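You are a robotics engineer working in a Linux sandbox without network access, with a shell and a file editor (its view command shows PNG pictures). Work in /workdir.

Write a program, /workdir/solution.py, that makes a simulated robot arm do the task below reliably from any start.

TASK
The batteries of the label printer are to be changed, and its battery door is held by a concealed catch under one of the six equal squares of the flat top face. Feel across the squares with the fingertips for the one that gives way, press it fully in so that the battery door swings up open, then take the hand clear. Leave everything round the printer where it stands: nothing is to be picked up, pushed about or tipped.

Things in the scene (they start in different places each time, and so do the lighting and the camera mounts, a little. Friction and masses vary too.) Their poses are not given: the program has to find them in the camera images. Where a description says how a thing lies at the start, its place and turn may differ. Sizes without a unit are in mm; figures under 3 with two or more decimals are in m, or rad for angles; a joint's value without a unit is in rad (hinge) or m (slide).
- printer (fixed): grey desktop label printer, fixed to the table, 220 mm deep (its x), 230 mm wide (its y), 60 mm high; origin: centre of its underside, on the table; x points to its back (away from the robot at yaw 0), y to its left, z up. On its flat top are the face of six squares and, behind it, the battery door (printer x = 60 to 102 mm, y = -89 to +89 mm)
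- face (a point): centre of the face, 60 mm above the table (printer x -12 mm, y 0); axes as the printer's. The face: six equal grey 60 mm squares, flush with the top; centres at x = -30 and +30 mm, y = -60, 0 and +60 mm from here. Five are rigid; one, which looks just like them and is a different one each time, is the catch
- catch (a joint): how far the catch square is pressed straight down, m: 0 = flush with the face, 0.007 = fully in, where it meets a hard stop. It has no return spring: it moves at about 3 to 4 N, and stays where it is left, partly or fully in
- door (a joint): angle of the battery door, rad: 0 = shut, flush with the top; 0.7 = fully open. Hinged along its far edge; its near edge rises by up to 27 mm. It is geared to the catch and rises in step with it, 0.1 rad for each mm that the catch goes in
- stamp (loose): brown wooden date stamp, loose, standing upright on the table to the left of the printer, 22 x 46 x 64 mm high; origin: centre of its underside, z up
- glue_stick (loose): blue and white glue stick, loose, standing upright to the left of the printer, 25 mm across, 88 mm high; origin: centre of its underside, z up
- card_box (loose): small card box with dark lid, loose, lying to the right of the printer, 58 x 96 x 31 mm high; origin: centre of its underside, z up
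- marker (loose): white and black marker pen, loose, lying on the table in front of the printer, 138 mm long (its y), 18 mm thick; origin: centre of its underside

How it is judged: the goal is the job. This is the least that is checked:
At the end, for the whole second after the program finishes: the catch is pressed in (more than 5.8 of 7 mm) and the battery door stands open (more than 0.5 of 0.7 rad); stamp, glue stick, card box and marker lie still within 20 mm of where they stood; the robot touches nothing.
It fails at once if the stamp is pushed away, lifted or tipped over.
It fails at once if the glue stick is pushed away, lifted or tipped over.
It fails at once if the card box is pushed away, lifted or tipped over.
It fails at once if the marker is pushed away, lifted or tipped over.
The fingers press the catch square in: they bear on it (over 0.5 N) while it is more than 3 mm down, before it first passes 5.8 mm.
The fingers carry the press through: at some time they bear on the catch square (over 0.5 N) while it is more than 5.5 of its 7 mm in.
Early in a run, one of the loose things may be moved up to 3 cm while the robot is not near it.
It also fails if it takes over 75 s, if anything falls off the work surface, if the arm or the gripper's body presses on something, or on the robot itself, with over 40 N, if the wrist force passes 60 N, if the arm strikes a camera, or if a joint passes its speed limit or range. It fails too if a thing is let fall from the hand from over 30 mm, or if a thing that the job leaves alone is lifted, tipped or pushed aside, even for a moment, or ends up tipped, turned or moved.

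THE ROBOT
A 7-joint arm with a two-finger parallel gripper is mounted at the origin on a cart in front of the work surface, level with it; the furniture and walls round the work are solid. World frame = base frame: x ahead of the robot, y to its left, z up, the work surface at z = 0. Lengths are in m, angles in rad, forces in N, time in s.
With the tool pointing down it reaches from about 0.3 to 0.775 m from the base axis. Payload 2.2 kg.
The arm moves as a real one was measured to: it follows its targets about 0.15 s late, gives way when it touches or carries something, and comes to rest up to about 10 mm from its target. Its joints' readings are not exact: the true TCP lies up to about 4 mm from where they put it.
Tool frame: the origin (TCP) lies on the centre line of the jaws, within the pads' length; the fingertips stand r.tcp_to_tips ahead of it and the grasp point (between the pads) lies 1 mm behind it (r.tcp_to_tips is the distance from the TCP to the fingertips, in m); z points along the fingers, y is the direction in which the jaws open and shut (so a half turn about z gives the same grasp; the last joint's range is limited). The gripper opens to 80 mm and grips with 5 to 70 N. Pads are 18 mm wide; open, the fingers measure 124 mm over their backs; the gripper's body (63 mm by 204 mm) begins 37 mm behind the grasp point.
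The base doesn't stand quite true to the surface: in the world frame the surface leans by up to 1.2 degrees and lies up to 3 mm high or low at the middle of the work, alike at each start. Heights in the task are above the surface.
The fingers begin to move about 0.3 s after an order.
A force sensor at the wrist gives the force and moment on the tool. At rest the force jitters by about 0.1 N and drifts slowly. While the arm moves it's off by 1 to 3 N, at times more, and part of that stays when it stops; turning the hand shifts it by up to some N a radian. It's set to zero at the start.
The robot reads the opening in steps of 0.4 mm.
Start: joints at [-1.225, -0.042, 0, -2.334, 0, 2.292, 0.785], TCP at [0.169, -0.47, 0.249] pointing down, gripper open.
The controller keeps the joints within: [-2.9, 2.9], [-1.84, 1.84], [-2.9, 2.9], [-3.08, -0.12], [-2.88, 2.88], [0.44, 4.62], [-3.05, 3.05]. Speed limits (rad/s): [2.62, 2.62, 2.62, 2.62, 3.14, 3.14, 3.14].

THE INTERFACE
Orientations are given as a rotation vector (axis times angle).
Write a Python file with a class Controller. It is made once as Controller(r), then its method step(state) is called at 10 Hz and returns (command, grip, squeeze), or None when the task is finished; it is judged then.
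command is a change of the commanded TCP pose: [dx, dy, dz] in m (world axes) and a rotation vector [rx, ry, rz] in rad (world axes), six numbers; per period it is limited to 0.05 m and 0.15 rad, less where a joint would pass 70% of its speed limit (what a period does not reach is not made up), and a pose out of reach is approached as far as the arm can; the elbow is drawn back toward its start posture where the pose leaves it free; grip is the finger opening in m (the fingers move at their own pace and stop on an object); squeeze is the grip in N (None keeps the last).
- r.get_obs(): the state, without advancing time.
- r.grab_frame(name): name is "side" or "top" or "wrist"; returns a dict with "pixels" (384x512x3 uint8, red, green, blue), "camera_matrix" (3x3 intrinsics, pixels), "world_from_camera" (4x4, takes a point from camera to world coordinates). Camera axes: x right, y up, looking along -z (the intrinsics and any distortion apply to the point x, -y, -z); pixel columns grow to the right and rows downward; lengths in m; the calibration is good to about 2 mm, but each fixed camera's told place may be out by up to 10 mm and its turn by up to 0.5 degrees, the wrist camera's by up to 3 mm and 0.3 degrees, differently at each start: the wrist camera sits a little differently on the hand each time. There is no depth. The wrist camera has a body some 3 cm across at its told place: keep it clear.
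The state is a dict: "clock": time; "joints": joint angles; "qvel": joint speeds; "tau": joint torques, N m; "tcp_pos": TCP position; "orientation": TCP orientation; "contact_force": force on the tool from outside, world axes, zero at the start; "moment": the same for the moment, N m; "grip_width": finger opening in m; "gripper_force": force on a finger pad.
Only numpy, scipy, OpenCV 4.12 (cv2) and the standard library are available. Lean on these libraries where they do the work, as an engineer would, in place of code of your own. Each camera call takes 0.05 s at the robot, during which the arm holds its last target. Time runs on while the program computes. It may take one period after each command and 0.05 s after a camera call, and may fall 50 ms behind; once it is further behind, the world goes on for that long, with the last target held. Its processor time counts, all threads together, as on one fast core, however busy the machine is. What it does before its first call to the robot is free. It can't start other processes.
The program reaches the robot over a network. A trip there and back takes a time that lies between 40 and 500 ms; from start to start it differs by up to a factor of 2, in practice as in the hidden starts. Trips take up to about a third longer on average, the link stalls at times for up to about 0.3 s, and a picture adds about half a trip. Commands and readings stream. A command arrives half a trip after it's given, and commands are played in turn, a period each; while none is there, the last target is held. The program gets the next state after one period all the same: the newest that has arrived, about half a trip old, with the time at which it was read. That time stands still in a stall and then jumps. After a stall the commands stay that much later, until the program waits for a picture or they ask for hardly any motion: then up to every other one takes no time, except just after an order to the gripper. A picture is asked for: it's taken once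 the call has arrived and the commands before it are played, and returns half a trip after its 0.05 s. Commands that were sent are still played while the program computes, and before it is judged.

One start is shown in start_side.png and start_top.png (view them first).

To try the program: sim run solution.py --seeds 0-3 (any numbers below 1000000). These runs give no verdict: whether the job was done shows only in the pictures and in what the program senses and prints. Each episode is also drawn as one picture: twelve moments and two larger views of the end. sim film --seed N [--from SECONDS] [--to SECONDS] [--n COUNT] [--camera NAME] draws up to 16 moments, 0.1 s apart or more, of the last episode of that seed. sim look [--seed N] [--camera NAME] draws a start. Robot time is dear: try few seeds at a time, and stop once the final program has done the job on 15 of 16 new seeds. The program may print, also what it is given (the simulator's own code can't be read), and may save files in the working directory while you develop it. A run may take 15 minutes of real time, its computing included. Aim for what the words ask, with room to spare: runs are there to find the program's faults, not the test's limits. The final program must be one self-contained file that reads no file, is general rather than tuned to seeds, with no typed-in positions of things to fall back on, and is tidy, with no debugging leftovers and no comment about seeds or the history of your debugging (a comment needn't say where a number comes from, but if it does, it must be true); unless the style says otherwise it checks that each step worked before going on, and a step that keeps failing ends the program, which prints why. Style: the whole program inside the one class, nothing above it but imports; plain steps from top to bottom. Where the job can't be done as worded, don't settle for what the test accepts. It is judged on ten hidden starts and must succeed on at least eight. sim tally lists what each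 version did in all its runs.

View /workdir/start_side.png

View /workdir/start_top.png

```bash
cd /workdir; ls -la; sim --help; sim run --help; sim look --help; sim film --help; nproc
```

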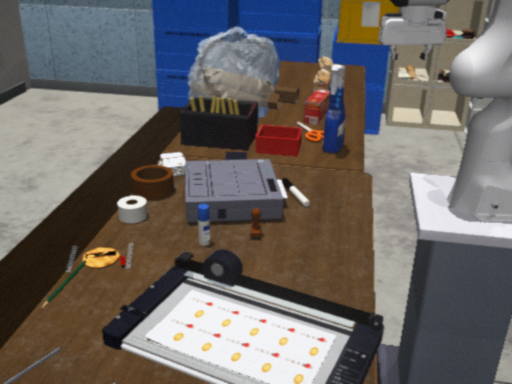

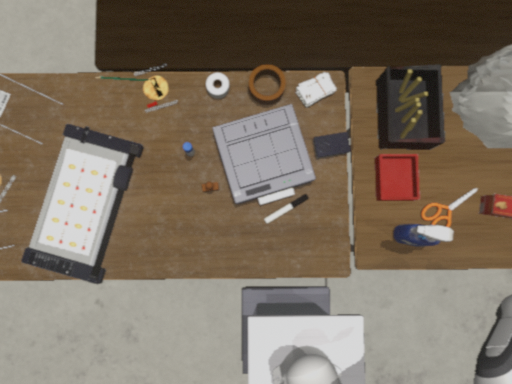

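```text
total 572
drwxr-xr-x  3 agent agent   4096 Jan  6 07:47 .
drwxr-xr-x 23 root  root    4096 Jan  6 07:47 ..
drwxr-xr-x  2 agent agent   4096 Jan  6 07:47 pics
-rw-r--r--  1 agent agent 306542 Jan  1  1970 start_side.png
-rw-r--r--  1 agent agent 262896 Jan  1  1970 start_top.png
usage: sim [-h] {run,look,film,tally} ...

positional arguments:
  {run,look,film,tally}

options:
  -h, --help            show this help message and exit
usage: sim run [-h] [--seeds SEEDS] [--film] program

positional arguments:
  program

options:
  -h, --help     show this help message and exit
  --seeds SEEDS
  --film
usage: sim look [-h] [--seed SEED] [--camera CAMERA]

options:
  -h, --help       show this help message and exit
  --seed SEED
  --camera CAMERA
usage: sim film [-h] [--seed SEED] [--from START] [--to STOP] [--n N]
                [--camera CAMERA]

options:
  -h, --help       show this help message and exit
  --seed SEED
  --from START
  --to STOP
  --n N
  --camera CAMERA
4
```

```bash
cd /workdir; for s in 1 2 3 4 5 6; do sim look --seed $s --camera top; done; sim look --seed 1 --camera wrist; ls pics; python3 -c "import cv2,scipy,numpy;print(cv2.__version__,scipy.__version__,numpy.__version__)"; sim tally
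```

```text
picture: /workdir/pics/look_1.png
picture: /workdir/pics/look_2.png
picture: /workdir/pics/look_3.png
picture: /workdir/pics/look_4.png
picture: /workdir/pics/look_5.png
picture: /workdir/pics/look_6.png
picture: /workdir/pics/look_7.png
look_1.png
look_2.png
look_3.png
look_4.png
look_5.png
look_6.png
look_7.png
4.12.0 1.16.1 2.3.5
no runs yet
```

```bash
cd /workdir; python3 -c "
import cv2,numpy as np
ims=[cv2.imread(f'pics/look_{i}.png') for i in range(1,8)]
print([i.shape for i in ims])
cv2.imwrite('m.png',np.vstack([np.hstack(ims[:3]),np.hstack(ims[3:6])]))"
```

View /workdir/m.png

View /workdir/pics/look_7.png

```text
[(384, 512, 3), (384, 512, 3), (384, 512, 3), (384, 512, 3), (384, 512, 3), (384, 512, 3), (384, 512, 3)]
```

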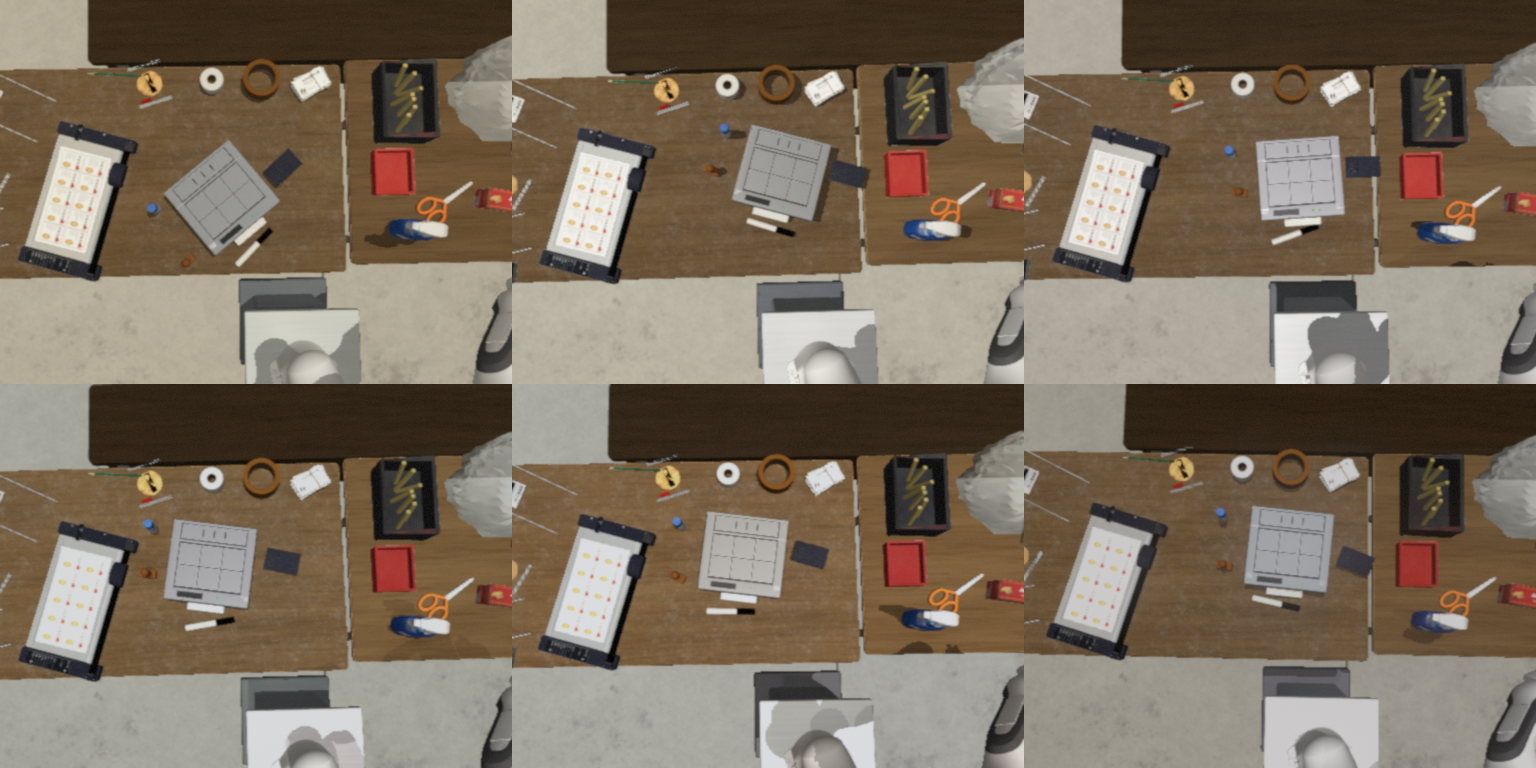

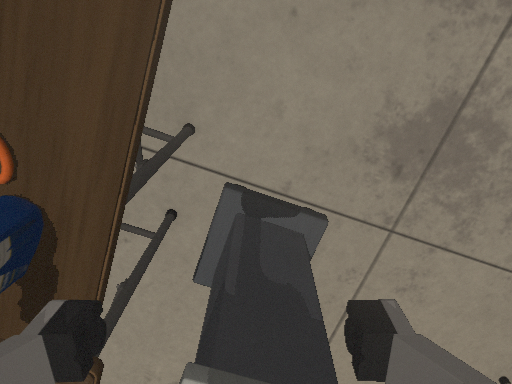

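```bash
cd /workdir; mkdir -p d; cat > g.py <<'E'
import numpy as np, pickle, time
class Controller:
    def __init__(s,r):
        s.r=r
        print(r.tcp_to_tips, [a for a in dir(r) if not a.startswith('_')])
        print(r.get_obs())
        f={n:r.grab_frame(n) for n in ('top','side','wrist')}
        for n in f: print(n,{k:v for k,v in f[n].items() if k!='pixels'})
        pickle.dump((f,r.get_obs()),open('d/first.pkl','wb'))
    def step(s,st):
        print(st['clock'])
        return None
E
sim run g.py --seeds 1; ls d pics
```

```text
seed 1: ran (1.92 s)
  peaks (forces smoothed over 0.04 s; joint_speed as a share of its limit): {'wrist_N': 0.04, 'joint_speed': 0.0}
  printed:
    0.008 ['Unreachable', 'get_obs', 'grab_frame', 'tcp_to_tips']
    {'clock': 0.0, 'joints': array([-1.22509812e+00, -4.26250942e-02,  1.01976055e-04, -2.33731925e+00,
            3.06362608e-06,  2.29225626e+00,  7.85395254e-01]), 'qvel': array([-2.77641437e-03, -9.26080895e-05,  3.68506455e-03,  3.07509966e-03,
            1.71178021e-03,  2.48338092e-03,  1.67657601e-03]), 'tau': array([  0.32029908, -27.29899259,   0.29296596,  21.20321916,
             0.46651911,   2.4381787 ,   0.04076459]), 'tcp_pos': array([ 0.16906434, -0.46926328,  0.24829897]), 'orientation': array([-2.56934931,  1.80533787,  0.00313375]), 'contact_force': array([0., 0., 0.]), 'moment': array([ 0.00238119, -0.00544806,  0.00161186]), 'gripper_force': 0.0, 'grip_width': 0.080514}
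    top {'camera_matrix': array([[485.76637089,   0.        , 244.87065499],
           [  0.        , 485.76637089, 187.54108985],
           [  0.        ,   0.        ,   1.        ]]), 'world_from_camera': array([[-0.01905599,  0.99748458, -0.06827434,  0.39447881],
           [-0.99962185, -0.01765376,  0.02108306,  0.19268108],
           [ 0.01982473,  0.06865028,  0.99744379,  1.3710519 ],
           [ 0.        ,  0.        ,  0.        ,  1.        ]])}
    side {'camera_matrix': array([[572.58105309,   0.        , 258.03260572],
           [  0.        , 572.58105309, 189.40979389],
           [  0.        ,   0.        ,   1.        ]]), 'world_from_camera': array([[-0.99383714,  0.04803212, -0.09990326,  0.36060565],
           [-0.11083201, -0.4142811 ,  0.90337558,  1.36439704],
           [ 0.00200301,  0.90888068,  0.41705144,  0.62278092],
           [ 0.        ,  0.        ,  0.        ,  1.        ]])}
    wrist {'camera_matrix': array([[341.75373775,   0.        , 258.62559477],
           [  0.        , 341.75373775, 192.47434172],
           [  0.        ,   0.        ,   1.        ]]), 'world_from_camera': array([[-9.40804330e-01,  3.16610222e-01,  1.21017269e-01,
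             1.86719392e-01],
           [-3.38950026e-01, -8.79116131e-01, -3.35063738e-01,
            -5.46239151e-01],
           [ 3.03628218e-04, -3.56248222e-01,  9.34391306e-01,
             3.32392512e-01],
           [ 0.00000000e+00,  0.00000000e+00,  0.00000000e+00,
             1.00000000e+00]])}
    0.575
1 run
d:
first.pkl

pics:
look_1.png
look_2.png
look_3.png
look_4.png
look_5.png
look_6.png
look_7.png
```

```bash
cd /workdir; for s in $(seq 7 30); do sim look --seed $s --camera top >/dev/null; done; python3 -c "
import cv2,numpy as np,pickle
f,o=pickle.load(open('d/first.pkl','rb'))
ims=[cv2.imread(f'pics/look_{i}.png')[60:300,100:420] for i in range(8,32)]
cv2.imwrite('m.png',np.vstack([np.hstack(ims[i:i+6]) for i in range(0,24,6)]))
a=cv2.resize(f['top']['pixels'][120:280,130:310,::-1],None,fx=5,fy=5,interpolation=cv2.INTER_CUBIC)
cv2.imwrite('m2.png',a)"; sim tally
```

View /workdir/m.png

View /workdir/m2.png

```text
version 1, g.py: 1 runs, on seeds 1; peak wrist force 0 N, highest fall 0 mm, largest shift of a thing to be left alone 0 mm
The program as it stands hasn't run.
```

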